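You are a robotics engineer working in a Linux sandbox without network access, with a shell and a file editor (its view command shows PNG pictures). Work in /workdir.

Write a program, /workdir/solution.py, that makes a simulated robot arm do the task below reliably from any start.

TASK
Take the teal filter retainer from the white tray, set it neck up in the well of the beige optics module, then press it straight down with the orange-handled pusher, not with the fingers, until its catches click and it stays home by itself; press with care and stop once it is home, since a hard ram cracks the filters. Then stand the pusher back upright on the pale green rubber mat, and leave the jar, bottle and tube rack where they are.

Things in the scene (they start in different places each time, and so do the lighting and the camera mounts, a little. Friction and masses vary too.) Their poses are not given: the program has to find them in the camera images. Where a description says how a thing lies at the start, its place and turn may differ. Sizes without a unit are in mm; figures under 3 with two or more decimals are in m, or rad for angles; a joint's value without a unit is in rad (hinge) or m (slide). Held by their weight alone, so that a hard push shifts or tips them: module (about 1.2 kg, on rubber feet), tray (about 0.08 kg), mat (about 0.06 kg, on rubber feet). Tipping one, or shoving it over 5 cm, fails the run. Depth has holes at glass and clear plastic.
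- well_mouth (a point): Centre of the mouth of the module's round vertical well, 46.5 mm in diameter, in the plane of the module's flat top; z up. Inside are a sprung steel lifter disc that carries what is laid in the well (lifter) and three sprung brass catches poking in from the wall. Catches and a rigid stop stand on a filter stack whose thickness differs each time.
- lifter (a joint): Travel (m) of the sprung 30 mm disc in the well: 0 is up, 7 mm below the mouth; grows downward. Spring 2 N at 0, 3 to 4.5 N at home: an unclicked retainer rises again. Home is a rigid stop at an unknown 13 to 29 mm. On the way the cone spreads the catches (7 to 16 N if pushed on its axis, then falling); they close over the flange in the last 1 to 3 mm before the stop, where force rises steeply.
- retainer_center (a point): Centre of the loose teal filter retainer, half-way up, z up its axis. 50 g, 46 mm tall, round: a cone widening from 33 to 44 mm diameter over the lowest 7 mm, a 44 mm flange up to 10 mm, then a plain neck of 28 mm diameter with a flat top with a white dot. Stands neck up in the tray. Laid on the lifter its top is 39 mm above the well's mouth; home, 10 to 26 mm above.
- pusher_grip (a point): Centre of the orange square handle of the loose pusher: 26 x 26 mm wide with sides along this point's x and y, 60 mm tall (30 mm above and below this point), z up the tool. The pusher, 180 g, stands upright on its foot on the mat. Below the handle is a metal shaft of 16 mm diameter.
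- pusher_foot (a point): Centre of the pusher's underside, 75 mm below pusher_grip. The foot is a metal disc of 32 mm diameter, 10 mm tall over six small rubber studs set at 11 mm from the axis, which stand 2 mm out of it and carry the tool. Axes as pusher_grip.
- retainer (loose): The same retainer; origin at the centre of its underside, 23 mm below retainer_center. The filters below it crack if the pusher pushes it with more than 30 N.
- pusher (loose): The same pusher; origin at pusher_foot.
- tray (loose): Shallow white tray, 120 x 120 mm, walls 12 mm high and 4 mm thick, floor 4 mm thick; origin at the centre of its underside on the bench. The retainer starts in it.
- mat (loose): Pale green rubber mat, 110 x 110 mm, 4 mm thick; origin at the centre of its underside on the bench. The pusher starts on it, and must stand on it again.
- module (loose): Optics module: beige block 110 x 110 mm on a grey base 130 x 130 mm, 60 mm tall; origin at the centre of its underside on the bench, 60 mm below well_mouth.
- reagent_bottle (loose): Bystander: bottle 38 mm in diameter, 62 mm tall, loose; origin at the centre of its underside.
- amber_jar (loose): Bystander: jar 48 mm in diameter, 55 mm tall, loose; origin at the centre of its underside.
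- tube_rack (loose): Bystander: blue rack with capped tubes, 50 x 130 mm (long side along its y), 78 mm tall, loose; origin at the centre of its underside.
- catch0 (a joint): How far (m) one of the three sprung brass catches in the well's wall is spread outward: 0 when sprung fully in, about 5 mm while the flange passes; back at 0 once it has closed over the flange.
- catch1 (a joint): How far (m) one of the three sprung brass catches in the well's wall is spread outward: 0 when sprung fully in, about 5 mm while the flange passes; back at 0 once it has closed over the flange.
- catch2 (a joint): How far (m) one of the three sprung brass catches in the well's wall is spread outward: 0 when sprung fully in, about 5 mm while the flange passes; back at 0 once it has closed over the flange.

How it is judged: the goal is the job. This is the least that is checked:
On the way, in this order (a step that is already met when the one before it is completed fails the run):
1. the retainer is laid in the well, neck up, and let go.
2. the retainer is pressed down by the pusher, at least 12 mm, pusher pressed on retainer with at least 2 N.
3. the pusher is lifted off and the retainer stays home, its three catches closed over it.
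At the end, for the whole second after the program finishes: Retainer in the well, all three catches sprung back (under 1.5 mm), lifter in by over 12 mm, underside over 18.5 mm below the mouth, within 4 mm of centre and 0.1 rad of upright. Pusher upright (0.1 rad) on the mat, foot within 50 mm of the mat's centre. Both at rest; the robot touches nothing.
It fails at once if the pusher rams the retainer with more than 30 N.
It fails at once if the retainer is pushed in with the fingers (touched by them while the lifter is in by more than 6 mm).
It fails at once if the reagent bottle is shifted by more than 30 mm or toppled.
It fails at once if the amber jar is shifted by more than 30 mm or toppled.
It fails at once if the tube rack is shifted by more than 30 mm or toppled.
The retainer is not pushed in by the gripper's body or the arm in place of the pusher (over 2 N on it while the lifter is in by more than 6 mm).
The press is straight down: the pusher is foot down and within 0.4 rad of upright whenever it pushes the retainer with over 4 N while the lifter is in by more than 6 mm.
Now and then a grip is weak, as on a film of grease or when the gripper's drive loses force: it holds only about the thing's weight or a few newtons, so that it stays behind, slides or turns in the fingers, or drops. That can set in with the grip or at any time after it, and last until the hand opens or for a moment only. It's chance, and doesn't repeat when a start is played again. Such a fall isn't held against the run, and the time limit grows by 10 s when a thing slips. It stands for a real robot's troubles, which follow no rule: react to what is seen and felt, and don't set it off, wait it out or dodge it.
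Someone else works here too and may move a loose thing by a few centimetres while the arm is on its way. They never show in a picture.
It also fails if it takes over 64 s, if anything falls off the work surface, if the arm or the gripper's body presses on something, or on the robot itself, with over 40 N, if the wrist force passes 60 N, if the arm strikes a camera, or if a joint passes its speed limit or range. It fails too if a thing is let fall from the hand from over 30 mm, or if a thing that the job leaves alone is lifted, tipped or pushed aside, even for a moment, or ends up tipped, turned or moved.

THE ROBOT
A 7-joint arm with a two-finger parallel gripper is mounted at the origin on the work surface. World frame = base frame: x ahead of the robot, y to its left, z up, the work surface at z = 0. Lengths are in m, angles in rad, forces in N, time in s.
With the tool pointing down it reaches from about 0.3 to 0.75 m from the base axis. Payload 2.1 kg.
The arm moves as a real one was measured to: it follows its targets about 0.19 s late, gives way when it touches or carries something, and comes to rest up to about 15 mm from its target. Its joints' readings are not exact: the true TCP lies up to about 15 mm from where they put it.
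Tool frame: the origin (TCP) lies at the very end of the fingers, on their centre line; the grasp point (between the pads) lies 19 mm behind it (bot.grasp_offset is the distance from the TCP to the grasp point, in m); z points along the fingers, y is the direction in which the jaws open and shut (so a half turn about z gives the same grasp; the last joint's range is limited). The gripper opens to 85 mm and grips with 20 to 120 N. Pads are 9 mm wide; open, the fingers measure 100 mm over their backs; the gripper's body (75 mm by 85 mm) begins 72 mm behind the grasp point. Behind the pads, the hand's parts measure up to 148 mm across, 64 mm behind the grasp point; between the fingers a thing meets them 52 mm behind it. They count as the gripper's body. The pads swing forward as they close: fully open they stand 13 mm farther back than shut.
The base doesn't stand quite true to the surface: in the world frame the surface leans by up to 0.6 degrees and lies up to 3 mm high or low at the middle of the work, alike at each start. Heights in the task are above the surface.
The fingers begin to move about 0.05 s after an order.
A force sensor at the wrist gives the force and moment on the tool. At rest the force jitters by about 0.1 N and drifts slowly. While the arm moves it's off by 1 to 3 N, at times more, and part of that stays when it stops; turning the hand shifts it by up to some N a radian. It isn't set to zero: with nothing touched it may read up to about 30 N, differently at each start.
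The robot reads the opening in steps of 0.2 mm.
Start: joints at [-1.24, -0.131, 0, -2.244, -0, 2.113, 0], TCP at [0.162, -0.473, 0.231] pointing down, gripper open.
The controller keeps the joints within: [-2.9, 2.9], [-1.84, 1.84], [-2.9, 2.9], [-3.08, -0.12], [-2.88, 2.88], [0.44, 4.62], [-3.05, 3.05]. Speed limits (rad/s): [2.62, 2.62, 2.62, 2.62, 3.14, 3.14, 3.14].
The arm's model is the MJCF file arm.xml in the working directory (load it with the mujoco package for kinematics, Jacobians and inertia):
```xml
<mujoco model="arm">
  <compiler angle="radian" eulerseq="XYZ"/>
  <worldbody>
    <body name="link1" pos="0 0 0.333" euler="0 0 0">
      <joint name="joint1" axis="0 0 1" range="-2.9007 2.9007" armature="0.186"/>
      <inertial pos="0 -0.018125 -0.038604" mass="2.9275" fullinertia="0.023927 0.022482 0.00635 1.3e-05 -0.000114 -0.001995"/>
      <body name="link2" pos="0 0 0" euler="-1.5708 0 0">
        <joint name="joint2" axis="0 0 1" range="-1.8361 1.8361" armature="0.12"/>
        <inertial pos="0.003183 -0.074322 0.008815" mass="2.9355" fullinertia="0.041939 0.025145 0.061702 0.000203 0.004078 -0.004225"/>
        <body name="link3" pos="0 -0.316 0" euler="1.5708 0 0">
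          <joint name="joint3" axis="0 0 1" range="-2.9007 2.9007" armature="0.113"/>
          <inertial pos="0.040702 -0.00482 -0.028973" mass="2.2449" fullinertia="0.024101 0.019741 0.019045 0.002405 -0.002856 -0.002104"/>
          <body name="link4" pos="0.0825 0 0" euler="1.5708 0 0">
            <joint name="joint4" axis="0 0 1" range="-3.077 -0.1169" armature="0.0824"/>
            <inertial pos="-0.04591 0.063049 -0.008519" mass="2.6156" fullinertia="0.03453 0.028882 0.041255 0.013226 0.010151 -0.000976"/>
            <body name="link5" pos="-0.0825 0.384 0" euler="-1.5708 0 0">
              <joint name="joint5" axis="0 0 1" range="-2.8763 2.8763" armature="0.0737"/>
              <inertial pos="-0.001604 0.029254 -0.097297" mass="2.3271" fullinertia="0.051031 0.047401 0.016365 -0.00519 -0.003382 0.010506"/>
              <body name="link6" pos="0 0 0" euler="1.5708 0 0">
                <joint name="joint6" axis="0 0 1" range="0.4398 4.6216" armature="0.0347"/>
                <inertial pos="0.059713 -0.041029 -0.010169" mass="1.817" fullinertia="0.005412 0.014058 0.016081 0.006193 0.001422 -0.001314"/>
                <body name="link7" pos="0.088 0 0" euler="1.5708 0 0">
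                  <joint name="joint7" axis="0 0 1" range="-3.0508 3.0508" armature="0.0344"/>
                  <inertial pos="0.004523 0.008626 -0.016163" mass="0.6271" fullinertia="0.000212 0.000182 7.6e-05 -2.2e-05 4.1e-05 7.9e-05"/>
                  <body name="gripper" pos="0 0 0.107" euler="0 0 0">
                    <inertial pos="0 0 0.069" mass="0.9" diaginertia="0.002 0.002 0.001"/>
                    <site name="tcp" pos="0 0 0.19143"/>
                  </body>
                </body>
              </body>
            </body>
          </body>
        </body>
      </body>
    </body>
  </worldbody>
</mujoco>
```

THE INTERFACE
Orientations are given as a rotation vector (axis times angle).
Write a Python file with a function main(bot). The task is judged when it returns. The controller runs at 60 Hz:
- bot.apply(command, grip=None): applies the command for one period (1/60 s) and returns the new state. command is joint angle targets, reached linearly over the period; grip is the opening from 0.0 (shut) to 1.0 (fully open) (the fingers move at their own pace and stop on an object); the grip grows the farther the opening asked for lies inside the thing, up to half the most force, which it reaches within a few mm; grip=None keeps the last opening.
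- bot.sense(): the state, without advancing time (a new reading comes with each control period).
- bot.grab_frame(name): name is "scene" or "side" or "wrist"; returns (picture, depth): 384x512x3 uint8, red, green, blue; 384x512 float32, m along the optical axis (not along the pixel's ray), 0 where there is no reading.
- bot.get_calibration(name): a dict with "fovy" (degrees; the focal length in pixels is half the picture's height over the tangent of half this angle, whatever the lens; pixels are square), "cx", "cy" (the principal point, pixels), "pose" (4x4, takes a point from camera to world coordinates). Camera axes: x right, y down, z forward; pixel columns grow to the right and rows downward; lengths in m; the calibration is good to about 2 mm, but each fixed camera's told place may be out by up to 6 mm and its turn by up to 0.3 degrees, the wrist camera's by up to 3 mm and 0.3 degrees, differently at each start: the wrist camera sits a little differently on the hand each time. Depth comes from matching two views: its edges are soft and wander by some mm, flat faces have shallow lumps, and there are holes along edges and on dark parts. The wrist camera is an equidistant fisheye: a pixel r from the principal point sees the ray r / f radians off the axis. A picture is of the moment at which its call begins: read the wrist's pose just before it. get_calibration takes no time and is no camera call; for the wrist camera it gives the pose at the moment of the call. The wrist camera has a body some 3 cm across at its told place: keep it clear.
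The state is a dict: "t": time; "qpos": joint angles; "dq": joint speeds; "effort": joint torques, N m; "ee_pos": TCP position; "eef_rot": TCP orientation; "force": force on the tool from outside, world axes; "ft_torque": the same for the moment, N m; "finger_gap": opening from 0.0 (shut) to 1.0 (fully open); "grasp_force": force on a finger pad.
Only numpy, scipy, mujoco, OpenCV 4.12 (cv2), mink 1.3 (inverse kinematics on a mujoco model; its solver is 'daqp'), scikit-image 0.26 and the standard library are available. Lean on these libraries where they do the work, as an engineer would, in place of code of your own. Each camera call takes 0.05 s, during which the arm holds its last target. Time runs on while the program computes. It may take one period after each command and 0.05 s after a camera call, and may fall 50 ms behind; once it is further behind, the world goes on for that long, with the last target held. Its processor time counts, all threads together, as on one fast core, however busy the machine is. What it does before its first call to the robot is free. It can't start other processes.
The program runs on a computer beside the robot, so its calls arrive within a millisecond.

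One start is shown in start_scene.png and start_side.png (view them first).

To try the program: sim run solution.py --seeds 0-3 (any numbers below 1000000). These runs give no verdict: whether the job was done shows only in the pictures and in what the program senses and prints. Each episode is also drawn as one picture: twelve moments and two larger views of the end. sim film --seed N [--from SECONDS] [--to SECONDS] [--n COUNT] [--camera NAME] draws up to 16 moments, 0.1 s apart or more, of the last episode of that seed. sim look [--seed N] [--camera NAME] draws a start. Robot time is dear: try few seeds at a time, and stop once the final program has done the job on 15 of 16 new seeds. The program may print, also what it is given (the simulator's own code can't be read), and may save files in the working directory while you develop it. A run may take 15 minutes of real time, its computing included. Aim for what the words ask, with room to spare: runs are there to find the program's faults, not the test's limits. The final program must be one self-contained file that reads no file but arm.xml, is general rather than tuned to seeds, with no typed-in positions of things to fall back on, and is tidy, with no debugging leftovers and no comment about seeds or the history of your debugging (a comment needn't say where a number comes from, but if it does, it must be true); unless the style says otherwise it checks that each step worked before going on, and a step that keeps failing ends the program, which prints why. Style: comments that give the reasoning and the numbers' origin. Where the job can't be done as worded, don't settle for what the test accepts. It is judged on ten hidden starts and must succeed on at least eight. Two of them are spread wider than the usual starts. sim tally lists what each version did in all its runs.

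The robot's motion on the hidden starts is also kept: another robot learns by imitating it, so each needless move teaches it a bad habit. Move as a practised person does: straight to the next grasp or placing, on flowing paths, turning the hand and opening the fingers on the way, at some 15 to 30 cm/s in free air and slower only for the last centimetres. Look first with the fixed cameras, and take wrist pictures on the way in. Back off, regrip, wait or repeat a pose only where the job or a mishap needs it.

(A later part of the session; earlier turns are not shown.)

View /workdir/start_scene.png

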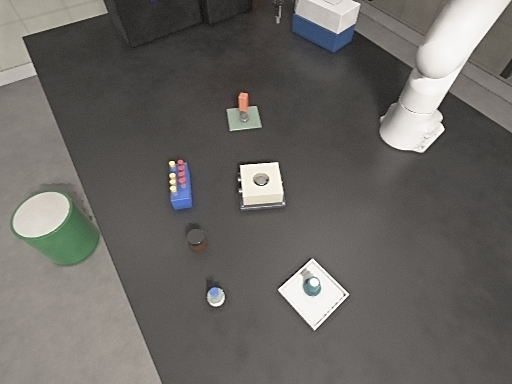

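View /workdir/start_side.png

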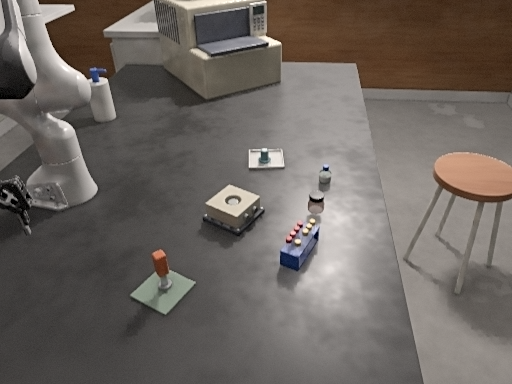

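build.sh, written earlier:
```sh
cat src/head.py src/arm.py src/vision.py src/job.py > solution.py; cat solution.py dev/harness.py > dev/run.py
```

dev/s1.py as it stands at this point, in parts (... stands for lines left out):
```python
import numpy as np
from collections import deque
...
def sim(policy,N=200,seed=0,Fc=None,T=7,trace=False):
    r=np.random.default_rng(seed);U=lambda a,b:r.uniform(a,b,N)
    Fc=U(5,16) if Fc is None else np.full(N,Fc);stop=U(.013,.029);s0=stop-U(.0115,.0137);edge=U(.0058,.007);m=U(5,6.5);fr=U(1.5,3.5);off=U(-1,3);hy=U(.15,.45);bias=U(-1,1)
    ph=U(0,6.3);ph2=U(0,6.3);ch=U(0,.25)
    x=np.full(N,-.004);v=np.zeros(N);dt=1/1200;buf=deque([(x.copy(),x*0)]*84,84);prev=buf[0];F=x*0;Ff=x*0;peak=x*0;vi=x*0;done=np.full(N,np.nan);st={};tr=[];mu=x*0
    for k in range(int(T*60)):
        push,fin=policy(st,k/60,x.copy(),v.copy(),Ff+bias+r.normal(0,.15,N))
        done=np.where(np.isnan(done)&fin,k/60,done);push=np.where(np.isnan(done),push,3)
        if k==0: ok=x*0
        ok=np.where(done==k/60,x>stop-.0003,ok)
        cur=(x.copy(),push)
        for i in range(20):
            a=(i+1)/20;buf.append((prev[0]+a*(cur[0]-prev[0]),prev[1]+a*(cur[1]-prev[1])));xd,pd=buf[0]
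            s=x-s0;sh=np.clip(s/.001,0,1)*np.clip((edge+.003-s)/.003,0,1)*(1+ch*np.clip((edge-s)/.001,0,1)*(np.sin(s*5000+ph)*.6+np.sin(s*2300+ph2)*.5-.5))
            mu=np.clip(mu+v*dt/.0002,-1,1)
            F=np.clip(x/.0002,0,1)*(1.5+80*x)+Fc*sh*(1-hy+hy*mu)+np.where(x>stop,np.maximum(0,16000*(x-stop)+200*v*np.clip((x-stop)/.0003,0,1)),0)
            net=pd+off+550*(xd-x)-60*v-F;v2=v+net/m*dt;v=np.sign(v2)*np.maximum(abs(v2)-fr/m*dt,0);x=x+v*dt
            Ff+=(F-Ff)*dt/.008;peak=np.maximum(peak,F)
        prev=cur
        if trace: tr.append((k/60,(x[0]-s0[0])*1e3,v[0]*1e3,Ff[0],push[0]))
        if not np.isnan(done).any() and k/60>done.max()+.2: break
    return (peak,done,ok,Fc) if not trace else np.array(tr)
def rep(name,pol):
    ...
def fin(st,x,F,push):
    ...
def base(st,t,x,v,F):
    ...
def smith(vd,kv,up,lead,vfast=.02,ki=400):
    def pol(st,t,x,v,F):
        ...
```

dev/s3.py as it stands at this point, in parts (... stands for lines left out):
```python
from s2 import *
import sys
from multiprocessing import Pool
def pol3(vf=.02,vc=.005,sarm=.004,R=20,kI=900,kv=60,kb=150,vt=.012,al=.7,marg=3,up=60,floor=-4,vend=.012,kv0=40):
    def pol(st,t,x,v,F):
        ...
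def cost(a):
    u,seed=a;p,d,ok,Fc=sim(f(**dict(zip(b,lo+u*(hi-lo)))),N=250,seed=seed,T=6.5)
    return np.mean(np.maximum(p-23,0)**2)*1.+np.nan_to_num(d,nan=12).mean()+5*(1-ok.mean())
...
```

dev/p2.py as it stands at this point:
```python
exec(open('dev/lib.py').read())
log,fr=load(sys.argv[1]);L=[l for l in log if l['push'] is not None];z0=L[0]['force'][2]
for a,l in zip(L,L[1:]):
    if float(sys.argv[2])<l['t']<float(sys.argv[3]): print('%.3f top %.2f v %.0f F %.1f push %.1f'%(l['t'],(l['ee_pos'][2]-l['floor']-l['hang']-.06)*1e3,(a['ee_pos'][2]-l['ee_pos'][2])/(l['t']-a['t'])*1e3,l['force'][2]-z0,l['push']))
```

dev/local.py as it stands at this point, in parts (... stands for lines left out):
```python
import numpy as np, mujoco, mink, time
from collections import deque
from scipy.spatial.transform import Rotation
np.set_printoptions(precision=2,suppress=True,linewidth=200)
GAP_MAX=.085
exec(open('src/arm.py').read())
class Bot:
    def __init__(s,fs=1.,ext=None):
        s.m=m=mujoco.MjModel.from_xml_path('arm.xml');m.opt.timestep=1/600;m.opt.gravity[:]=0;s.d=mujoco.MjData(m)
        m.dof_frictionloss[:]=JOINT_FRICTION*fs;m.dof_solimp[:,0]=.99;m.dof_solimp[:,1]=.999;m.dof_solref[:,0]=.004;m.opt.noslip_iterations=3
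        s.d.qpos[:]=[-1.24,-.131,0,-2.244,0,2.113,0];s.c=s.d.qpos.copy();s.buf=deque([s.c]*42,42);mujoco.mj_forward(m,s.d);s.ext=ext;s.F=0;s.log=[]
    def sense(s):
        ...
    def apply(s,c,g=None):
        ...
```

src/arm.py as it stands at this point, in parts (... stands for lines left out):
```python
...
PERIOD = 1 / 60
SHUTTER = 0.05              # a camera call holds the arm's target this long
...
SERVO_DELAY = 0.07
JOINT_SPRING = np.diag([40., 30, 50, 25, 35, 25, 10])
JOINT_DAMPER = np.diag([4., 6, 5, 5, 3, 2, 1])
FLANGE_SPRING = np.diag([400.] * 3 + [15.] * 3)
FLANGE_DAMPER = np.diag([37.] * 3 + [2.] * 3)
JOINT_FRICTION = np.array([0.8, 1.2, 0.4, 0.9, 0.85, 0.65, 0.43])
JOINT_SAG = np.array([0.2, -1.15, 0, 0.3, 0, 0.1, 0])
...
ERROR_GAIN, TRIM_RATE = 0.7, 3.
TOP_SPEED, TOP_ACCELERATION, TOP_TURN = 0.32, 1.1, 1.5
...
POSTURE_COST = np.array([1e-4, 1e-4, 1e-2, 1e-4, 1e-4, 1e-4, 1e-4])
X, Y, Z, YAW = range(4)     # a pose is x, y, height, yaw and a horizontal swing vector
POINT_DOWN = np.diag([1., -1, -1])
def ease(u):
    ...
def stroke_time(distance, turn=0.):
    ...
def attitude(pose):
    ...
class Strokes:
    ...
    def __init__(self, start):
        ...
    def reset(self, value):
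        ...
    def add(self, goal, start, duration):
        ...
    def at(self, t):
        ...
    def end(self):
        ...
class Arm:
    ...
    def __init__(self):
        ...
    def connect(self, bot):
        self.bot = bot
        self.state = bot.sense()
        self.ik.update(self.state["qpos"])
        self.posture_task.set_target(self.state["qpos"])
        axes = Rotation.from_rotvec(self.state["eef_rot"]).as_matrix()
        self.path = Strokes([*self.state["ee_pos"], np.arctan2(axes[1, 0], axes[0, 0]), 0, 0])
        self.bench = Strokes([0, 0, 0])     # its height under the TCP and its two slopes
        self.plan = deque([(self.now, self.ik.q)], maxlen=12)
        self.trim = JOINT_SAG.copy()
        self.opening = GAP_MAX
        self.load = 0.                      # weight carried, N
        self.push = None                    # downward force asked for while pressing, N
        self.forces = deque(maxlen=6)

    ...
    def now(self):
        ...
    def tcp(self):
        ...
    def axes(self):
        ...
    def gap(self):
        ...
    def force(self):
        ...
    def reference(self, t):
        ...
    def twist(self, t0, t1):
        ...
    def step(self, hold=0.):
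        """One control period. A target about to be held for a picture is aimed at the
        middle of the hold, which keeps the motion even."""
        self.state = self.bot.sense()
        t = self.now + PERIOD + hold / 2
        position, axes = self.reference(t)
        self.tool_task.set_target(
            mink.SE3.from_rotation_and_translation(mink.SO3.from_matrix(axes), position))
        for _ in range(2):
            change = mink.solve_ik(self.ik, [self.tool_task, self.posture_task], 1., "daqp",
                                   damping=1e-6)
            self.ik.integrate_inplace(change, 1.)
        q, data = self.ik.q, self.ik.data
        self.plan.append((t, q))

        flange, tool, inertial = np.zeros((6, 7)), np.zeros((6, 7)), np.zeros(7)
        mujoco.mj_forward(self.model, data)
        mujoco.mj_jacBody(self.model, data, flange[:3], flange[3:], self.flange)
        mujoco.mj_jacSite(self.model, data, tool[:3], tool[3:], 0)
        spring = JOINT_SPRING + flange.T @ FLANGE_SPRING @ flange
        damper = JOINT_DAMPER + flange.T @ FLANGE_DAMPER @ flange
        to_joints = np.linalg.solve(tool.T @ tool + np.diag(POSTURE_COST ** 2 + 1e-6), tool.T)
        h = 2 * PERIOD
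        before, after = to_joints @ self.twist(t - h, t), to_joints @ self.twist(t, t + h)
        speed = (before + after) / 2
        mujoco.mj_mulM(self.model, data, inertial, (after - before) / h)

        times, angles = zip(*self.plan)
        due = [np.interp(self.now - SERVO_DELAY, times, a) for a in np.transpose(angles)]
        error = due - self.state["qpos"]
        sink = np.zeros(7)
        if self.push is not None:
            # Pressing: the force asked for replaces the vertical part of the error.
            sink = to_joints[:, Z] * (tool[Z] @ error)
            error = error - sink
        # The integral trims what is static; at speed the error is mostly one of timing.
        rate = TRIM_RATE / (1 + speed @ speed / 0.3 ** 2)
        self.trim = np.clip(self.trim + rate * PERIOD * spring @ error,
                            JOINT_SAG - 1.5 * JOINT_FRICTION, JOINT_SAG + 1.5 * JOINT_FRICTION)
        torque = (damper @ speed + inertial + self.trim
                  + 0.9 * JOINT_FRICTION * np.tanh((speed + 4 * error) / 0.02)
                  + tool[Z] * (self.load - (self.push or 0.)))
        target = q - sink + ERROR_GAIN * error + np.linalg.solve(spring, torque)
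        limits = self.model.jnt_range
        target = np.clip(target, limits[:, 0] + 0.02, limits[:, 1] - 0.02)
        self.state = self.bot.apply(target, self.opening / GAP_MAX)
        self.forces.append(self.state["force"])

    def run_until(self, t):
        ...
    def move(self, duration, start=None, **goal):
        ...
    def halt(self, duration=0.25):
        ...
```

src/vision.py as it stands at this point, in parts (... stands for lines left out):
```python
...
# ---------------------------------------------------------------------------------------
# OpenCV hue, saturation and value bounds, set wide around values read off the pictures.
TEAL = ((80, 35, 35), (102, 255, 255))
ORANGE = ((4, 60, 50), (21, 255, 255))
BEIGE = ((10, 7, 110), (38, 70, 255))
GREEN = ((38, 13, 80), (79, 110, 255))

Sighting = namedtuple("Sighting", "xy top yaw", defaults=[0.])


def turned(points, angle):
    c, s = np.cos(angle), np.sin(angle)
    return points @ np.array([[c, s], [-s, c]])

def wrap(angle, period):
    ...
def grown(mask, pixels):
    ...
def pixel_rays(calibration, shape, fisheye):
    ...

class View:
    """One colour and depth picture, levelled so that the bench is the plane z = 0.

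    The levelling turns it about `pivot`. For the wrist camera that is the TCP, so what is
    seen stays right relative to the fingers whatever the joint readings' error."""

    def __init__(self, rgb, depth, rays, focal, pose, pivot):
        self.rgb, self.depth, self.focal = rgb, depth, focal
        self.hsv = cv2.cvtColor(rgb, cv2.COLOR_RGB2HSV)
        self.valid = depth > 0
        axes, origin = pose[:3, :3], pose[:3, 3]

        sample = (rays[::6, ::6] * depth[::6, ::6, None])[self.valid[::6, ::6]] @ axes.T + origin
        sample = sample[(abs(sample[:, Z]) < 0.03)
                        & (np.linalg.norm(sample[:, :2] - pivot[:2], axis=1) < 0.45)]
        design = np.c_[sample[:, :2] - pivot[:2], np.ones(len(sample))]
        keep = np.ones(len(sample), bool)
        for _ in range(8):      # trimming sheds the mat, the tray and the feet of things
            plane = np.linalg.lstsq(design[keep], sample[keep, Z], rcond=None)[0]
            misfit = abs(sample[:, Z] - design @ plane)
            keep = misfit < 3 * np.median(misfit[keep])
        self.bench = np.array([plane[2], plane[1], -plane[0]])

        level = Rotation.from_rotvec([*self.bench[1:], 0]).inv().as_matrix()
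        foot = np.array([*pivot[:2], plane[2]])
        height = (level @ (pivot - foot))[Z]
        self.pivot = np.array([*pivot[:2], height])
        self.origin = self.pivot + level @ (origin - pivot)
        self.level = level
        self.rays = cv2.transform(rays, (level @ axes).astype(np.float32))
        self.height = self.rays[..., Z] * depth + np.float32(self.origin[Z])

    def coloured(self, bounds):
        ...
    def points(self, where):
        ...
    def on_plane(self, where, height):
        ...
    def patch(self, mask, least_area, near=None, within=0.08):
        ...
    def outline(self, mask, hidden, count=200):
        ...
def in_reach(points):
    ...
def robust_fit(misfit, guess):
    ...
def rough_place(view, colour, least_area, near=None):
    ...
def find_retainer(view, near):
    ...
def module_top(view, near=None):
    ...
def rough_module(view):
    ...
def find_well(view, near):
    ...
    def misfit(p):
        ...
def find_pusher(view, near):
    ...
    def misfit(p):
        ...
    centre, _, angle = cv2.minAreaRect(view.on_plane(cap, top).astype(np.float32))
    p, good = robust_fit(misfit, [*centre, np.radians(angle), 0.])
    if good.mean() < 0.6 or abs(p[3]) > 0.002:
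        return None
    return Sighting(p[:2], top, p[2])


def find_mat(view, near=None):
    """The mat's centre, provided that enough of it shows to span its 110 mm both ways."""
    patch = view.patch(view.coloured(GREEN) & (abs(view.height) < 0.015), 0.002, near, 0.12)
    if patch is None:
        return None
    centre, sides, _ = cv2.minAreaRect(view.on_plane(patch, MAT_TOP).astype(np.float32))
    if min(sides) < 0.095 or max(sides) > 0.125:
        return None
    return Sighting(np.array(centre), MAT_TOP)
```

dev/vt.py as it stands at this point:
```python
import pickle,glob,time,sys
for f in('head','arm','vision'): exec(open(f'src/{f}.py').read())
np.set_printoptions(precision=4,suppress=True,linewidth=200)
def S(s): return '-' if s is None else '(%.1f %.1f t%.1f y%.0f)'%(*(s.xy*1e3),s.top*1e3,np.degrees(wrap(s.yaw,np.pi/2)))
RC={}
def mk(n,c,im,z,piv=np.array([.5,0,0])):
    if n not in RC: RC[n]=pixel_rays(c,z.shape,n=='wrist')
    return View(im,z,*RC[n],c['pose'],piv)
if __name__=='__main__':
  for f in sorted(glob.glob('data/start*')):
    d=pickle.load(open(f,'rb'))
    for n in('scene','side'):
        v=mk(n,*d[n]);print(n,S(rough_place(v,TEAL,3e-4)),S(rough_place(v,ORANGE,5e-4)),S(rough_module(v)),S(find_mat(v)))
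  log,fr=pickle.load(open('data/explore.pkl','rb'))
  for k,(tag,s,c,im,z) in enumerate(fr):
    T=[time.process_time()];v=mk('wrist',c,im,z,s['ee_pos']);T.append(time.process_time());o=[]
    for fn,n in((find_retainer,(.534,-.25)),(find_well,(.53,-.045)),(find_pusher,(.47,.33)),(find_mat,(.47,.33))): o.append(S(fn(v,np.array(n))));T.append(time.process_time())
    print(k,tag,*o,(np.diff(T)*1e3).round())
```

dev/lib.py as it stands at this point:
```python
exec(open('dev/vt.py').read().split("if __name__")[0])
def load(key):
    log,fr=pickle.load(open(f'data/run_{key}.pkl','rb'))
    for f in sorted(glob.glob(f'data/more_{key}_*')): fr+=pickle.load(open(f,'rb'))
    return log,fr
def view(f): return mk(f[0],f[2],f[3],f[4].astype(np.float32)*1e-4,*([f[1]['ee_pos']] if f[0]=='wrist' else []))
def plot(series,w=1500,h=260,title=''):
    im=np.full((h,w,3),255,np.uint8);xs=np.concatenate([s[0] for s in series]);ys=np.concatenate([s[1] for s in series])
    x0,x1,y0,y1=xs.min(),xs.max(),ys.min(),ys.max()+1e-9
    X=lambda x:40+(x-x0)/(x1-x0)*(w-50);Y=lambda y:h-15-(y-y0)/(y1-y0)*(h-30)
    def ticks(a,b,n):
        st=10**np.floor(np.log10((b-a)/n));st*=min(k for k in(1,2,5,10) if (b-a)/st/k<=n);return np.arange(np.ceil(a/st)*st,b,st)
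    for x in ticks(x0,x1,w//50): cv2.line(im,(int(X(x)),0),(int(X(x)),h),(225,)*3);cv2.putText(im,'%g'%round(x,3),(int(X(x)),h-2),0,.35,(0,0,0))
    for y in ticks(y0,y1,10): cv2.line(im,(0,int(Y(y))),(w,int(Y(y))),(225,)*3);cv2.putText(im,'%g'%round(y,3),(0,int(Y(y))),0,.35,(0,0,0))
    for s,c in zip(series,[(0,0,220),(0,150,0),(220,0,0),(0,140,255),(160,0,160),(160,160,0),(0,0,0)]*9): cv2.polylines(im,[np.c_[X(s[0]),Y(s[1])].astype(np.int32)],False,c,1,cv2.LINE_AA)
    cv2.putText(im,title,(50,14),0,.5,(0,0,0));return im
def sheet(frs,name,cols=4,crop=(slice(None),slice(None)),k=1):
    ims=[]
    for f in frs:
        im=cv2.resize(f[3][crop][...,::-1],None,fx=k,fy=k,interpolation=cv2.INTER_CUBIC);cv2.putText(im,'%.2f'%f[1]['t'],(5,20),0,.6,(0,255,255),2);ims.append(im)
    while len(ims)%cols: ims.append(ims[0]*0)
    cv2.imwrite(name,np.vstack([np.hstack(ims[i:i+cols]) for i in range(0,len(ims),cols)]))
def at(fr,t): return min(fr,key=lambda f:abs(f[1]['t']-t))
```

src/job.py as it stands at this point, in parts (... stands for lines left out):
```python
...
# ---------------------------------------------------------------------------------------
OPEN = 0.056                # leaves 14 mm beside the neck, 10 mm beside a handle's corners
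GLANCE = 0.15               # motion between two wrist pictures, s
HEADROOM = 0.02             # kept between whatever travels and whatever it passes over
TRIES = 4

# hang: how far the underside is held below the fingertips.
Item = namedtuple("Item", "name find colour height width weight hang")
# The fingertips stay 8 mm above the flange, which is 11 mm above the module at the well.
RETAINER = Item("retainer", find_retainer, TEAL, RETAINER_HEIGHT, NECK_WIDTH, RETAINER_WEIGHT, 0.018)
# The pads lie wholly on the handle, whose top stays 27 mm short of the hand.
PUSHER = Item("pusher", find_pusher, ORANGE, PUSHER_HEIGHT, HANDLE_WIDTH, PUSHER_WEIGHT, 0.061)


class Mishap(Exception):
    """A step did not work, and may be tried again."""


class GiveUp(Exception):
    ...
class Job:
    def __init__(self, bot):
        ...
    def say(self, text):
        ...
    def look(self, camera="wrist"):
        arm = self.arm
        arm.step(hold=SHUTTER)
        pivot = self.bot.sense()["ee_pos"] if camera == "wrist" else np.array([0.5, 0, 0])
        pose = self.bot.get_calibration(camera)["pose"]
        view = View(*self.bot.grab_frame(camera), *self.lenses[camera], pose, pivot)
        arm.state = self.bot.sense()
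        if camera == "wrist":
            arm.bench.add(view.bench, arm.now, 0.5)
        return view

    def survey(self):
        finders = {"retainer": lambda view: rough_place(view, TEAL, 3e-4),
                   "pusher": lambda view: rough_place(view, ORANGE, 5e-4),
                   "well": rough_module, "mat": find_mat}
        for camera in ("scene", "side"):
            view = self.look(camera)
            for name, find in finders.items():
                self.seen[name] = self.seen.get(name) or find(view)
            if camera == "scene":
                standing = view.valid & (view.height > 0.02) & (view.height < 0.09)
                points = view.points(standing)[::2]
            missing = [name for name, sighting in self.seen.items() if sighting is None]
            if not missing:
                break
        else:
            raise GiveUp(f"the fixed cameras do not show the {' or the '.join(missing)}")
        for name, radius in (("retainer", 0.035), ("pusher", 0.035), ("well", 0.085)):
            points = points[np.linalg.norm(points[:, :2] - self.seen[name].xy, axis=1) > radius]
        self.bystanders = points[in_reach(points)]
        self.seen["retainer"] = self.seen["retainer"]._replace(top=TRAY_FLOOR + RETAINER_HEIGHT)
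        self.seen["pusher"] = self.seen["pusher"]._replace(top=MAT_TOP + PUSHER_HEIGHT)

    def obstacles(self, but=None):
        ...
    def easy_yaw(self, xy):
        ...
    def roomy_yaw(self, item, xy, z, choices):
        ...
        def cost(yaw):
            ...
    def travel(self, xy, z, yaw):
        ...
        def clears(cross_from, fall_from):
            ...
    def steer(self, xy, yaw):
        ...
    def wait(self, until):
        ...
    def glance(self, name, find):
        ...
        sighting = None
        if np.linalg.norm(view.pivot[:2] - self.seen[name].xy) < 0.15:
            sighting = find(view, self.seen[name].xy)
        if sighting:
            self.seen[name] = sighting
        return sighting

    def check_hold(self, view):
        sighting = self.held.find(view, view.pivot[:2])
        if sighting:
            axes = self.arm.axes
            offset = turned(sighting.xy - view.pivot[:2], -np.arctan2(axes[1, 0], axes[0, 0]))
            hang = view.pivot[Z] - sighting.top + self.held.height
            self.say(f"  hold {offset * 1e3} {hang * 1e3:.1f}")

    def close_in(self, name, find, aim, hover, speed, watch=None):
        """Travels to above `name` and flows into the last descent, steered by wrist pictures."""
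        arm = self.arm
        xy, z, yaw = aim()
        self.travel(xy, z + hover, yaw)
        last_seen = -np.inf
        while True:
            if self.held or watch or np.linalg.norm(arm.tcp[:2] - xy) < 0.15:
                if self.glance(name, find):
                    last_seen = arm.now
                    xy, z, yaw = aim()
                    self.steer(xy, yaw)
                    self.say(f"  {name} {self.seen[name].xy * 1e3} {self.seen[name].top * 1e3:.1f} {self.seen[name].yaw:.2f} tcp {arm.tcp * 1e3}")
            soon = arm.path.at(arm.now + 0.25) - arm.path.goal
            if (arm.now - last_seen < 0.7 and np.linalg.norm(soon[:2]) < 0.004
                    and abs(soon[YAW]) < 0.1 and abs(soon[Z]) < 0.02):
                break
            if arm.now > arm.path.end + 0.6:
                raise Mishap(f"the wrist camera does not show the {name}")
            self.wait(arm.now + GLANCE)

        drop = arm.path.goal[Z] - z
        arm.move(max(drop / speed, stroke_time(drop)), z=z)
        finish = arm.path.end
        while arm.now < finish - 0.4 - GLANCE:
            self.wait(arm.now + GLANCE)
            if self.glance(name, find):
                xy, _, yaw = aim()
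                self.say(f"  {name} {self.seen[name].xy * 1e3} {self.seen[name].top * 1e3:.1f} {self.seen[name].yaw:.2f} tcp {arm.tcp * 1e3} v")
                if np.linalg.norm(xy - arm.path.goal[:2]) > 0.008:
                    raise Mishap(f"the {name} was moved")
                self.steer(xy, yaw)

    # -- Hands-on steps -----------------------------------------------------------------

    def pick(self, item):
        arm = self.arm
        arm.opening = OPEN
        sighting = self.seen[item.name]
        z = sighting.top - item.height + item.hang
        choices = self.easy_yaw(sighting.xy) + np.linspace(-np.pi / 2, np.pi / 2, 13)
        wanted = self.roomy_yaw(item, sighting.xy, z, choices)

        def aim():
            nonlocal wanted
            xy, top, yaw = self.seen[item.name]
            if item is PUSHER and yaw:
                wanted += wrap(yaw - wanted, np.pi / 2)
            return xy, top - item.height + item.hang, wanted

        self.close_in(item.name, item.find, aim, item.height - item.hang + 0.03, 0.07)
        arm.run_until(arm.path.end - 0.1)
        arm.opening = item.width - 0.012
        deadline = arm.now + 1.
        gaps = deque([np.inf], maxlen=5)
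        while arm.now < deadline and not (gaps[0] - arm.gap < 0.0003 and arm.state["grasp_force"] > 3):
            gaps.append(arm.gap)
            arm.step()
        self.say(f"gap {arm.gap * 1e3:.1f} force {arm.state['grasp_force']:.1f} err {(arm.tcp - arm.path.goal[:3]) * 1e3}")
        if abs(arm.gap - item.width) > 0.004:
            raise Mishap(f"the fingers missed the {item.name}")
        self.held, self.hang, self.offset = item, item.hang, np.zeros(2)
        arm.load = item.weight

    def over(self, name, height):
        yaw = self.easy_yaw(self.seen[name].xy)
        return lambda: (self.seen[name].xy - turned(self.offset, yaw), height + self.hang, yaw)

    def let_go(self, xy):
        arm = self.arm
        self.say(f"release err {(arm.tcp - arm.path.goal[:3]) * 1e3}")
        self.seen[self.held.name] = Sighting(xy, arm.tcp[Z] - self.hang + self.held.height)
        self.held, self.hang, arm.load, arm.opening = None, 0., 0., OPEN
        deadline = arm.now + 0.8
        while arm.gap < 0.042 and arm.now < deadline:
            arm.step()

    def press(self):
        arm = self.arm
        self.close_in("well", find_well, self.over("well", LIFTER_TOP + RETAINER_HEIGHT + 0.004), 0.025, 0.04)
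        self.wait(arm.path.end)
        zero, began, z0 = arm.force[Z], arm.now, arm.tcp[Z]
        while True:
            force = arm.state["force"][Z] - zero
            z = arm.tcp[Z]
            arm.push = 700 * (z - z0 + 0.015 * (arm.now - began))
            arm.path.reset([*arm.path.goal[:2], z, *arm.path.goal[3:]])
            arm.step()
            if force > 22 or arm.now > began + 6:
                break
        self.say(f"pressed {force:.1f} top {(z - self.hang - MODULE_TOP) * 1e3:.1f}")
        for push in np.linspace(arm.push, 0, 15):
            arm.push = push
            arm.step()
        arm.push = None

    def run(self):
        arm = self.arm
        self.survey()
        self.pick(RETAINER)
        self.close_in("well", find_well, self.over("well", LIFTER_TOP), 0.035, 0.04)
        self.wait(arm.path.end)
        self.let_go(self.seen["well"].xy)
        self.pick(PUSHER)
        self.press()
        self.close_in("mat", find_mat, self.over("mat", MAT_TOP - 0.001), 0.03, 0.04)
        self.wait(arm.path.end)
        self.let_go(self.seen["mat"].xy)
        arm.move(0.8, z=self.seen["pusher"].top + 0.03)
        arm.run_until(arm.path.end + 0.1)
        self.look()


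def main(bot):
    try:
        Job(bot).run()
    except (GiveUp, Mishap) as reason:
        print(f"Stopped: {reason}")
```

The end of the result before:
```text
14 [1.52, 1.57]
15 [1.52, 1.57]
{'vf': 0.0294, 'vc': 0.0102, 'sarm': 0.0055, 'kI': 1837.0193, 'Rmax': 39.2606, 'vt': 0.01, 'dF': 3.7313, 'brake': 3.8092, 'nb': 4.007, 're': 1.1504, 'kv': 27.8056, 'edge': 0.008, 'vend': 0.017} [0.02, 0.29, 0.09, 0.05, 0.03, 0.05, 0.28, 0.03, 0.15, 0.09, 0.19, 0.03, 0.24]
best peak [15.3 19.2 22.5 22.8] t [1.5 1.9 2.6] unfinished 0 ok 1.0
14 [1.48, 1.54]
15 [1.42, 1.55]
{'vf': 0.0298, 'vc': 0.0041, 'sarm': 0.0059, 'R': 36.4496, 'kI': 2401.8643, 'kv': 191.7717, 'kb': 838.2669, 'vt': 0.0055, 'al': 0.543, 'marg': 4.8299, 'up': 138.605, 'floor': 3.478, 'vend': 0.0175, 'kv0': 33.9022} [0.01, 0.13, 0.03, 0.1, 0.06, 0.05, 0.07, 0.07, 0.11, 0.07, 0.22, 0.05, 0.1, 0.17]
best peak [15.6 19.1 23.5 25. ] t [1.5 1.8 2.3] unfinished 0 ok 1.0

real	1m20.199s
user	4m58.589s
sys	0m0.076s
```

```bash
cd /workdir; python - <<'E'
s=open('dev/s1.py').read()
s=s.replace("s0=stop-U(.0115,.0137);edge=U(.0058,.007);m=U(5,6.5);fr=U(1.5,3.5);off=U(-1,3);hy=U(.15,.45);bias=U(-1,1)","edge=U(.0052,.0078);s0=stop-edge-U(.0048,.0072);m=U(4.5,7);fr=U(1.5,3.5);off=U(-1.5,3);hy=U(.1,.45);bias=U(-1.5,1.5)").replace("Fc=U(5,16)","Fc=U(5,17)").replace("r.normal(0,.15,N)","r.normal(0,.3,N)")
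open('dev/s1.py','w').write(s)
s=open('dev/s3.py').read()
s=s.replace("B={'2'","""def pol4(vf=.02,sarm=.005,R=30,kI=1500,kv0=30,vt=.006,marg=4.5,floor=3.5,vc=.005,vend=.015,send=.0095,w=.01):
    def pol(st,t,x,v,F):
        if not st: st.update(p=F*0+2,s0=F*np.nan,h=deque([x]*9,9))
        st['s0']=np.where(np.isnan(st['s0'])&(F>6.5),x,st['s0']);s=np.nan_to_num(x-st['s0'],nan=-1.)
        armed=(s+.08*v>sarm)
        st['p']=np.clip(st['p']+kI*(vf-v)/60,0,25)
        st['p']=np.where(armed,np.minimum(st['p'],F+marg) if R>30 else st['p'],st['p'])
        p=np.where(armed,np.minimum(st['p'],F+marg),st['p'])
        a=np.where(armed,np.clip((v-vt)/w,0,1),0)
        out=p+a*(np.minimum(floor,p)-p)+kv0*(vf-v)*(~armed)
        st['h'].append(x);still=abs(x-st['h'][0])<.0003
        return out,still&((F>22)|((s>.010)&(F>11)))
    return pol
B={'4':(pol4,dict(vf=(.012,.022),sarm=(.002,.007),R=(float(sys.argv[2]),)*2,kI=(500,2000),kv0=(0,90),vt=(0,.02),marg=(2,9),floor=(-2,6),w=(.001,.03))),'2'""").replace("np.maximum(p-23,0)","np.maximum(p-22,0)")
open('dev/s3.py','w').write(s)
E
export OMP_NUM_THREADS=1; for a in "4 20" "4 40" "3 0" "2 0"; do python dev/s3.py $a | tail -3; done
```

```text
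15 [2.96, 3.08]
{'vf': 0.0174, 'sarm': 0.0046, 'R': 20.0, 'kI': 1902.0073, 'kv0': 35.8466, 'vt': 0.0005, 'marg': 5.6601, 'floor': 5.1957, 'w': 0.0034} [0.13, 0.05, 0.17, 0.12, 0.17, 0.03, 0.04, 0.07, 0.07]
best peak [16.9 21.3 26.3 27.4] t [2.3 3.  6.6] unfinished 5 ok 0.97
15 [3.08, 3.45]
{'vf': 0.0197, 'sarm': 0.0047, 'R': 40.0, 'kI': 1554.2159, 'kv0': 36.5823, 'vt': 0.0025, 'marg': 5.7539, 'floor': 4.2522, 'w': 0.0163} [0.17, 0.05, 0.24, 0.18, 0.13, 0.05, 0.06, 0.05, 0.11]
best peak [15.9 20.3 26.6 31.3] t [2.2 2.9 6. ] unfinished 8 ok 0.955
15 [1.86, 2.1]
{'vf': 0.0292, 'vc': 0.0058, 'sarm': 0.0059, 'R': 28.1735, 'kI': 2271.1521, 'kv': 190.4434, 'kb': 858.8646, 'vt': 0.0046, 'al': 0.2875, 'marg': 4.1687, 'up': 130.9558, 'floor': 3.3822, 'vend': 0.0188, 'kv0': 30.3436} [0.05, 0.12, 0.04, 0.09, 0.07, 0.04, 0.07, 0.03, 0.06, 0.07, 0.11, 0.04, 0.08, 0.19]
best peak [16.1 20.1 25.4 27.2] t [1.6 2.2 5. ] unfinished 2 ok 0.99
15 [1.95, 2.13]
{'vf': 0.0291, 'vc': 0.0113, 'sarm': 0.0054, 'kI': 1273.7945, 'Rmax': 37.5334, 'vt': 0.0093, 'dF': 2.6145, 'brake': 2.4879, 'nb': 1.7273, 're': 0.8692, 'kv': 25.8968, 'edge': 0.0079, 'vend': 0.0115} [0.05, 0.23, 0.14, 0.07, 0.06, 0.04, 0.19, 0.11, 0.1, 0.09, 0.19, 0.04, 0.23]
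best peak [15.5 20.2 24.9 27. ] t [1.8 2.4 3.8] unfinished 1 ok 0.995
```

```bash
cd /workdir; python - <<'E'
s=open('dev/s3.py').read()
s=s.replace("B={'4'","""def pol5(vf=.02,sarm=.005,kI=1500,kv0=30,vt=.006,marg=4.5,floor=3.5,w=.01,lead=.08):
    def pol(st,t,x,v,F):
        if not st: st.update(p=F*0+2,s0=F*np.nan,h=deque([x]*9,9))
        st['s0']=np.where(np.isnan(st['s0'])&(F>6.5),x,st['s0']);s=np.nan_to_num(x-st['s0'],nan=-1.)
        armed=(s+lead*v>sarm)
        st['p']=np.clip(st['p']+kI*(vf-v)/60,0,25)
        a=np.where(armed,np.clip((v-vt)/w,0,1),0)
        st['p']=p=np.where(a>0,np.minimum(st['p'],F+marg),st['p'])
        out=p+a*(np.minimum(floor,p)-p)+kv0*(vf-v)
        st['h'].append(x);still=abs(x-st['h'][0])<.0003
        return out,still&((F>22)|((s>.009)&(F>11)))
    return pol
B={'5':(pol5,dict(vf=(.012,.025),sarm=(.002,.008),kI=(500,2000),kv0=(0,90),vt=(0,.02),marg=(0,9),floor=(-2,6),w=(.001,.03),lead=(0,.2))),'4'""")
open('dev/s3.py','w').write(s)
E
export OMP_NUM_THREADS=1; python dev/s3.py 5 0 | tail -3
```

```text
15 [2.33, 2.94]
{'vf': 0.0236, 'sarm': 0.0061, 'kI': 1586.4864, 'kv0': 20.2199, 'vt': 0.0029, 'marg': 0.5273, 'floor': 5.5614, 'w': 0.0188, 'lead': 0.0733} [0.08, 0.09, 0.13, 0.17, 0.07, 0.04, 0.07, 0.09, 0.09]
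best peak [15.6 20.1 25.5 29.3] t [2.2 2.9 6.5] unfinished 0 ok 1.0
```

```bash
cd /workdir; cat > dev/h.py <<'E'
exec(open('dev/lib.py').read())
log,fr=load(sys.argv[1])
for f in fr:
    if f[5]!='pusher': continue
    v=view(f);axes=v.level@Rotation.from_rotvec(f[1]['eef_rot']).as_matrix()
    m=v.coloured(ORANGE)&v.valid;P=(v.points(m)-v.pivot)@axes
    P=P[(abs(P[:,1]-.0014)<.007)&(abs(P[:,0])<.04)&(abs(P[:,2])<.08)]
    top=np.percentile(P[:,2],15);cap=P[abs(P[:,2]-top)<.002];top=np.median(cap[:,2])
    Q=P[(P[:,2]>top+.010)&(P[:,2]<top+.045)];k=np.polyfit(Q[:,2],Q[:,0],1)
    k2=np.polyfit(cap[:,0],cap[:,2],1)
    print('%.2f'%f[1]['t'],len(Q),'top %.2f slope %.3f %.3f x_mid %.2f foot %.2f'%(top*1e3,k[0],k2[0],np.polyval(k,top+.03)*1e3+13,np.polyval(k,top+.105)*1e3+13),np.percentile(cap[:,0],[1,99])*1e3)
E
python dev/h.py 2519
```

```text
9.47 671 top -44.16 slope -0.029 -0.018 x_mid 0.36 foot -1.78 [-11.7999  10.3492]
9.68 676 top -44.11 slope 0.001 -0.022 x_mid 0.39 foot 0.47 [-12.0597  10.2454]
9.90 679 top -44.11 slope -0.010 -0.019 x_mid 0.35 foot -0.37 [-11.8653  10.1757]
10.12 674 top -44.17 slope -0.020 -0.010 x_mid 0.53 foot -0.94 [-11.8941  10.1288]
10.33 668 top -44.18 slope -0.029 -0.015 x_mid 0.47 foot -1.72 [-12.0003  10.2029]
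10.55 660 top -44.13 slope -0.000 -0.018 x_mid 0.19 foot 0.17 [-12.2415   9.5704]
10.77 673 top -44.14 slope -0.001 -0.024 x_mid 0.29 foot 0.18 [-11.9533   8.8863]
11.00 670 top -44.15 slope 0.008 -0.019 x_mid 0.40 foot 1.02 [-12.0257   9.7721]
11.23 685 top -44.19 slope -0.042 -0.017 x_mid 0.32 foot -2.84 [-12.122   10.1363]
11.47 674 top -44.08 slope -0.027 -0.021 x_mid 0.56 foot -1.50 [-12.2837  10.1522]
11.68 688 top -44.15 slope -0.010 -0.014 x_mid 0.16 foot -0.57 [-12.1296  10.4829]
16.50 708 top -44.20 slope -0.042 -0.018 x_mid 0.67 foot -2.46 [-12.2087  10.1865]
16.72 686 top -44.17 slope -0.014 -0.016 x_mid 0.81 foot -0.24 [-12.0079  10.1051]
16.93 692 top -44.14 slope -0.057 -0.025 x_mid 0.64 foot -3.62 [-12.1333  10.0307]
17.15 682 top -44.14 slope -0.034 -0.019 x_mid 0.54 foot -2.03 [-11.9172  10.31  ]
17.37 690 top -44.14 slope -0.052 -0.017 x_mid 0.47 foot -3.42 [-12.2402  10.0587]
17.58 675 top -44.14 slope -0.019 -0.022 x_mid 0.24 foot -1.18 [-12.0838   9.716 ]
17.80 676 top -44.14 slope -0.002 -0.023 x_mid 0.37 foot 0.24 [-12.2032   9.1886]
18.02 674 top -44.20 slope 0.002 -0.028 x_mid 0.48 foot 0.65 [-11.8776   9.0438]
18.23 695 top -44.10 slope -0.013 -0.019 x_mid 0.25 foot -0.76 [-11.8957   9.7443]
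18.45 679 top -44.21 slope 0.002 -0.019 x_mid 0.26 foot 0.38 [-12.1307  10.66  ]
18.67 693 top -44.14 slope -0.013 -0.026 x_mid 0.33 foot -0.68 [-12.2841  10.0668]
18.88 691 top -44.18 slope -0.027 -0.020 x_mid 0.27 foot -1.76 [-11.8127  10.421 ]
19.10 689 top -44.12 slope -0.011 -0.011 x_mid 0.20 foot -0.62 [-12.2334  10.3241]
19.32 678 top -44.11 slope -0.015 -0.017 x_mid 0.34 foot -0.79 [-12.1514  10.3654]
19.53 681 top -44.10 slope 0.002 -0.019 x_mid 0.34 foot 0.47 [-12.039   10.1657]
```

```bash
cd /workdir; python - <<'E'
s=open('src/arm.py').read()
s=s.replace('''        sink = np.zeros(7)
        if self.push is not None:
            # Pressing: the force asked for replaces the vertical part of the error.
            sink = to_joints[:, Z] * (tool[Z] @ error)
            error = error - sink
''','''        if self.push is not None:       # the force asked for replaces the vertical feedback
            error -= to_joints[:, Z] * (tool[Z] @ error)
''').replace('q - sink + ','q + ')
s=s.replace('''        self.state = self.bot.apply(target, self.opening / GAP_MAX)
''','''        self.state = self.bot.apply(target, self.opening / GAP_MAX)
        self.sinking = -tool[Z] @ self.state["dq"]
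''').replace('''        self.forces = deque(maxlen=6)
''','''        self.sinking = 0.                   # the TCP's downward speed
        self.forces = deque(maxlen=6)
''')
open('src/arm.py','w').write(s)

s=open('src/vision.py').read()
s=s.replace('defaults=[0.])','defaults=[None])')
s=s.replace('pose, pivot):\n        self.rgb, self.depth, self.focal = rgb, depth, focal','pose, pivot, tool=np.eye(3)):\n        self.depth, self.focal = depth, focal').replace('        self.level = level\n','        self.tool = level @ tool\n')
s=s.replace('def find_mat(','''def retainer_in_hand(view):
    """The held retainer's top in tool axes, or None unless it hangs upright."""
    sighting = find_retainer(view, view.pivot[:2])
    if sighting is None:
        return None
    return (np.r_[sighting.xy, sighting.top] - view.pivot) @ view.tool


def pusher_in_hand(view):
    """The held handle's top in tool axes, or None unless it hangs upright. The pads hide
    its sides and mirror its colour, so this uses depth along the middle of its near face."""
    points = (view.points(view.coloured(ORANGE) & view.valid) - view.pivot) @ view.tool
    points = points[np.all(abs(points) < [0.04, 0.007, 0.08], axis=1)]
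    if len(points) < 300:
        return None
    top = np.percentile(points[:, Z], 15)
    top = np.median(points[abs(points[:, Z] - top) < 0.002, Z])
    face = points[(points[:, Z] > top + 0.010) & (points[:, Z] < top + 0.045)]
    if len(face) < 60:
        return None
    lean, near_side = np.polyfit(face[:, Z] - (top + HANDLE_HEIGHT / 2), face[:, X], 1)
    if abs(lean) > 0.12:                # twice the scatter seen on a true grip
        return None
    return np.array([near_side + HANDLE_WIDTH / 2, np.nan, top])


def neck_height(view, well):
    """The height of the retainer's top in the well, seen past the foot of the lifted pusher."""
    overhead = view.valid & (view.height > LIFTER_TOP + RETAINER_HEIGHT + 0.006)
    points = view.points(view.coloured(TEAL) & view.valid & ~grown(overhead, 3))
    points = points[np.linalg.norm(points[:, :2] - well, axis=1) < WELL_RADIUS]
    return np.percentile(points[:, Z], 95) if len(points) > 50 else None


def find_mat(''')
open('src/vision.py','w').write(s)
s=open('dev/vt.py').read()
s=s.replace("piv=np.array([.5,0,0])):","piv=np.array([.5,0,0]),tool=np.eye(3)):").replace("c['pose'],piv)","c['pose'],piv,tool)").replace("wrap(s.yaw,","wrap(s.yaw or 0,")
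open('dev/vt.py','w').write(s)
s=open('dev/lib.py').read()
s=s.replace("[f[1]['ee_pos']] if","[f[1]['ee_pos'],Rotation.from_rotvec(f[1]['eef_rot']).as_matrix()] if")
open('dev/lib.py','w').write(s)

s=open('src/job.py').read()
s=s.replace('"name find colour height','"name find in_hand colour height').replace('find_retainer, TEAL,','find_retainer, retainer_in_hand, TEAL,\n               ').replace('find_pusher, ORANGE,','find_pusher, pusher_in_hand, ORANGE,\n             ')
s=s.replace('''        pivot = self.bot.sense()["ee_pos"] if camera == "wrist" else np.array([0.5, 0, 0])
''','''        pivot = arm.state["ee_pos"] if camera == "wrist" else np.array([0.5, 0, 0])
        tool = Rotation.from_rotvec(arm.state["eef_rot"]).as_matrix()
''').replace('pose, pivot)','pose, pivot, tool)')
s=s.replace('''                standing = view.valid & (view.height > 0.02) & (view.height < 0.09)
''','''                # Depth smears edges along the rays, so the rims of things are left out.
                tall = grown(view.valid & (view.height > 0.09), 5)
                standing = view.valid & ~grown(view.valid & (view.height < 0.02), 1) & ~tall
''')
a=s.index('    def check_hold');
s=s[:a]+'''    def check_hold(self, view):
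        item = self.held
        top = item.in_hand(view)
        if top is None:
            raise Mishap(f"the {item.name} no longer hangs upright in the fingers")
        self.hang = item.height + top[Z]
        self.offset = np.where(np.isnan(top[:2]), self.offset, top[:2] * [1, -1])
        self.say(f"  hold {self.offset * 1e3} {self.hang * 1e3:.1f}") if abs(self.hang - item.hang) > .001 else None
        if abs(self.hang - item.hang) > 0.006:
            raise Mishap(f"the {item.name} slid in the fingers")

    def close_in(self, name, find, aim, hover, speed):
        """Travels to above `name` and flows into the last descent, steered by wrist pictures."""
        arm = self.arm
        xy, z, yaw = aim()
        self.travel(xy, z + hover, yaw)
        last_seen = -np.inf
        while True:
            if self.held or np.linalg.norm(arm.tcp[:2] - xy) < 0.2:
                if self.glance(name, find):
                    last_seen = arm.now
                    xy, z, yaw = aim()
                    self.steer(xy, yaw)
            lined_up = next(t for t in np.arange(arm.now, arm.now + 10, 0.05)
                            if np.all(abs(arm.path.at(t) - arm.path.goal) < [0.003, 0.003, 0.012, 0.1, 0.05, 0.05]))
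            if arm.now - last_seen < 0.7 and lined_up < arm.now + 0.3 + GLANCE:
                break
            if arm.now > arm.path.end + 0.6:
                raise Mishap(f"the wrist camera does not show the {name}")
            self.wait(arm.now + GLANCE)

        drop = arm.path.goal[Z] - z
        arm.move(max(drop / speed, stroke_time(drop)), max(arm.now, lined_up - 0.3), z=z)
        finish = arm.path.end
        while arm.now < finish - 0.3 - GLANCE:
            self.wait(arm.now + GLANCE)
            if self.glance(name, find):
                xy, _, yaw = aim()
                if np.linalg.norm(xy - arm.path.goal[:2]) > 0.008:
                    raise Mishap(f"the {name} was moved")
                self.steer(xy, yaw)
        self.say(f"{name} {self.seen[name].xy * 1e3} {self.seen[name].top * 1e3:.1f} off {self.offset * 1e3} {self.hang * 1e3:.1f}")

    # -- Hands-on steps -----------------------------------------------------------------

    def pick(self, item):
        arm = self.arm
        arm.opening = OPEN
        self.offset[X] = 0.
        sighting = self.seen[item.name]
        z = sighting.top - item.height + item.hang
        choices = self.easy_yaw(sighting.xy) + np.linspace(-np.pi / 2, np.pi / 2, 13)
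        wanted = self.roomy_yaw(item, sighting.xy, z, choices)

        def aim():
            nonlocal wanted
            xy, top, yaw = self.seen[item.name]
            if yaw is not None:
                wanted += wrap(yaw - wanted, np.pi / 2)
            return xy - turned(self.offset, wanted), top - item.height + item.hang, wanted

        self.close_in(item.name, item.find, aim, item.height - item.hang + 0.03, 0.07)
        arm.run_until(arm.path.end - 0.1)
        arm.opening = item.width - 0.012
        deadline = arm.now + 1.
        gaps = deque([np.inf], maxlen=4)
        while arm.now < deadline and not (gaps[0] - arm.gap < 0.0003 and arm.state["grasp_force"] > 3):
            gaps.append(arm.gap)
            arm.step()
        self.say(f"gap {arm.gap * 1e3:.1f} force {arm.state['grasp_force']:.1f} err {(arm.tcp - arm.path.goal[:3]) * 1e3}")
        if abs(arm.gap - item.width) > 0.005:
            raise Mishap(f"the fingers missed the {item.name}")
        self.held, self.hang = item, item.hang
        arm.load = item.weight

    def over(self, name, height):
        yaw = self.easy_yaw(self.seen[name].xy)
        return lambda: (self.seen[name].xy - turned(self.offset, yaw), height + self.hang, yaw)

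    def let_go(self):
        arm = self.arm
        self.say(f"release err {(arm.tcp - arm.path.goal[:3]) * 1e3}")
        self.seen[self.held.name] = Sighting(arm.tcp[:2], arm.tcp[Z] - self.hang + self.held.height)
        self.held, self.hang, arm.load, arm.opening = None, 0., 0., OPEN
        deadline = arm.now + 0.8
        while arm.gap < 0.042 and arm.now < deadline:
            arm.step()

    def lay_retainer(self):
        if not self.held:
            self.pick(RETAINER)
        self.close_in("well", find_well, self.over("well", LIFTER_TOP), 0.035, 0.04)
        self.wait(self.arm.path.end - 0.05)
        self.let_go()
        sighting = self.glance("retainer", find_retainer)
        self.say(f"laid {sighting and ((sighting.xy - self.seen['well'].xy) * 1e3, round(sighting.top * 1e3, 1))}")

    def press(self):
        arm = self.arm
        zero, began = arm.force[Z], arm.now
        ramp, caught, depths = 2., None, deque(maxlen=9)
        while True:
            force, z, speed = arm.state["force"][Z] - zero, arm.tcp[Z], arm.sinking
            if caught is None and force > 6.5:
                caught = z
            spread = -1. if caught is None else caught - z
            depths.append(z)
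            stalled = len(depths) == 9 and depths[0] - z < 0.0003
            if stalled and force > (11 if spread > 0.009 else 22) or arm.now > began + 7:
                break
            ramp = np.clip(ramp + 1600 * (0.022 - speed) * PERIOD, 0, 25)
            ease_off = np.clip((speed - 0.003) / 0.019, 0, 1) if spread + 0.073 * speed > 0.006 else 0.
            if ease_off:
                ramp = min(ramp, force + 0.5)
            arm.push = ramp + ease_off * min(5. - ramp, 0.) + 20 * (0.022 - speed)
            arm.path.reset([*arm.path.goal[:2], z, *arm.path.goal[3:]])
            arm.step()
        self.say(f"pressed {force:.1f} top {(z - self.hang - MODULE_TOP) * 1e3:.1f} spread {spread * 1e3:.1f}")
        arm.push = None
        return z - self.hang

    def press_home(self):
        arm = self.arm
        if not self.held:
            self.pick(PUSHER)
        self.close_in("well", find_well, self.over("well", LIFTER_TOP + RETAINER_HEIGHT + 0.001), 0.025, 0.04)
        self.wait(arm.path.end)
        home = self.press()
        clear = LIFTER_TOP + RETAINER_HEIGHT + HEADROOM + 0.003 + self.hang
        arm.move(stroke_time(clear - arm.path.goal[Z]), z=clear)
        self.wait(arm.path.end - 0.1)
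        view = self.look()
        self.check_hold(view)
        top = neck_height(view, self.seen["well"].xy)
        self.say(f"neck {top and (top - MODULE_TOP) * 1e3}")
        if top is None or top > MODULE_TOP + 0.030:
            raise Mishap("the retainer did not stay home")
        self.seen["retainer"] = Sighting(self.seen["well"].xy, top)

    def return_pusher(self):
        arm = self.arm
        if not self.held:
            self.pick(PUSHER)
        self.close_in("mat", find_mat, self.over("mat", MAT_TOP - 0.001), 0.03, 0.04)
        self.wait(arm.path.end - 0.05)
        self.let_go()
        arm.move(0.8, z=self.seen["pusher"].top + 0.03)
        arm.run_until(arm.path.end)
        sighting = self.glance("pusher", find_pusher)
        self.say(f"stood {sighting and ((sighting.xy - self.seen['mat'].xy) * 1e3, round(sighting.top * 1e3, 1))}")

    def recover(self, item):
        arm = self.arm
        arm.halt()
        for _ in range(6):
            self.look()
            arm.run_until(arm.now + 0.15)
        self.look("scene")
        self.look("side")
        raise GiveUp("dev")

    def run(self):
        self.survey()
        for step, item in ((self.lay_retainer, RETAINER), (self.press_home, PUSHER), (self.return_pusher, PUSHER)):
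            for _ in range(TRIES):
                try:
                    step()
                    break
                except Mishap as mishap:
                    self.say(mishap)
                    self.recover(item)


def main(bot):
    try:
        Job(bot).run()
    except (GiveUp, Mishap) as reason:
        print(f"Stopped: {reason}")
'''
open('src/job.py','w').write(s)
E
sh build.sh; sim run dev/run.py --seeds 1-6
```

```text
seed 1: ran (17.88 s, 0.05 s of it while the program computed)
  peaks (forces smoothed over 0.04 s; joint_speed as a share of its limit): {'wrist_N': 11.26, 'joint_speed': 0.4}
  printed:
      3.0 s  retainer [ 606.6 -272.6] 50.6 off [0. 0.] 0.0
      3.6 s  gap 25.3 force 61.3 err [ 0.2 -0.9  0.8]
      5.7 s  well [645.7  41.3] 60.0 off [ 0.4 -1.8] 18.3
      6.0 s  release err [ 0.  -0.5  0.5]
      6.2 s  laid (array([ 0. , -0.3]), 99.2)
      8.4 s  pusher [553.4 323.4] 109.3 off [ 0.  -1.8] 0.0
      8.9 s  gap 24.7 force 58.7 err [-0.  -0.3  0.1]
     10.5 s  well [644.6  40.6] 60.0 off [ 1.6 -1.8] 60.9
     12.9 s  pressed 12.8 top 14.1 spread 11.9
     13.4 s  neck 15.754469429413081
     15.2 s  mat [537.6 318.2] 4.0 off [ 0.8 -1.8] 61.0
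     15.5 s  release err [-0.3 -0.8  1.3]
     16.5 s  stood (array([ 0.3, -1.2]), 109.3)
    LOG 0672
seed 2: ran (11.4 s)
  peaks (forces smoothed over 0.04 s; joint_speed as a share of its limit): {'wrist_N': 4.15, 'joint_speed': 0.24}; upsets: ['module was moved 19 mm at 4.4 s']
  printed:
      2.9 s  retainer [ 584.9 -228.5] 50.1 off [0. 0.] 0.0
      3.5 s  gap 25.3 force 61.3 err [ 0.5 -0.7  0.9]
      5.6 s  well [647.9  47.6] 60.0 off [0.7 0.6] 18.3
      5.8 s  release err [0.6 0.9 0. ]
      6.1 s  laid (array([0.5, 1.2]), 99.4)
      8.7 s  the wrist camera does not show the pusher
    Stopped: dev
    LOG 0139
seed 3: ran (10.42 s, 0.07 s of it while the program computed)
  peaks (forces smoothed over 0.04 s; joint_speed as a share of its limit): {'wrist_N': 3.75, 'joint_speed': 0.39}; upsets: ['module was moved 25 mm at 2.4 s']
  printed:
      3.0 s  retainer [ 616.  -235.9] 50.4 off [0. 0.] 0.0
      3.7 s  gap 25.2 force 61.0 err [ 0.6 -0.3  0.7]
      5.3 s  well [475.9 -13.1] 60.0 off [0.4 0.3] 17.9
      5.6 s  release err [ 0.  -0.8  0.7]
      5.9 s  laid (array([ 1.2, -0.7]), 99.7)
      7.6 s  the pusher was moved
    Stopped: dev
    LOG 2261
seed 4: ran (6.2 s)
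  peaks (forces smoothed over 0.04 s; joint_speed as a share of its limit): {'wrist_N': 4.86, 'joint_speed': 0.27}
  printed:
      2.6 s  retainer [ 492.5 -227.9] 50.3 off [0. 0.] 0.0
      3.1 s  gap 25.3 force 61.0 err [ 0.7 -0.3  0.9]
      3.4 s  the retainer no longer hangs upright in the fingers
    Stopped: dev
    LOG 5601
seed 5: ran (8.52 s)
  peaks (forces smoothed over 0.04 s; joint_speed as a share of its limit): {'wrist_N': 4.82, 'joint_speed': 0.34}
  printed:
      4.6 s  retainer [518.9 233.4] 50.0 off [0. 0.] 0.0
      5.3 s  gap 25.0 force 59.8 err [0.4 0.3 0.5]
      5.7 s  the retainer slipped out of the fingers
    Stopped: dev
    LOG 1087
seed 6: ran (13.93 s)
  peaks (forces smoothed over 0.04 s; joint_speed as a share of its limit): {'wrist_N': 4.81, 'joint_speed': 0.47}
  printed:
      5.3 s  retainer [532.1 346.7] 50.6 off [0. 0.] 0.0
      5.9 s  gap 25.2 force 61.1 err [0.3 0.6 0.5]
      8.4 s  well [457.  -81.5] 60.0 off [0.5 1.3] 17.8
      8.7 s  release err [0.8 0.  1.4]
      9.0 s  laid (array([0.7, 0.2]), 100.2)
     10.6 s  pusher [ 591.9 -191.3] 109.4 off [0.  1.3] 0.0
     11.1 s  gap 24.0 force 60.5 err [ 0.2 -0.1 -0. ]
     11.2 s    hold [1.5 1.3] 70.7
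     11.2 s  the pusher slid in the fingers
    Stopped: dev
    LOG 2502
seed 1 drawn, picture: /workdir/pics/film_15_1.png
seed 2 drawn, picture: /workdir/pics/film_15_2.png
seed 3 drawn, picture: /workdir/pics/film_15_3.png
seed 4 drawn, picture: /workdir/pics/film_15_4.png
seed 5 drawn, picture: /workdir/pics/film_15_5.png
seed 6 drawn, picture: /workdir/pics/film_15_6.png
6 run
```

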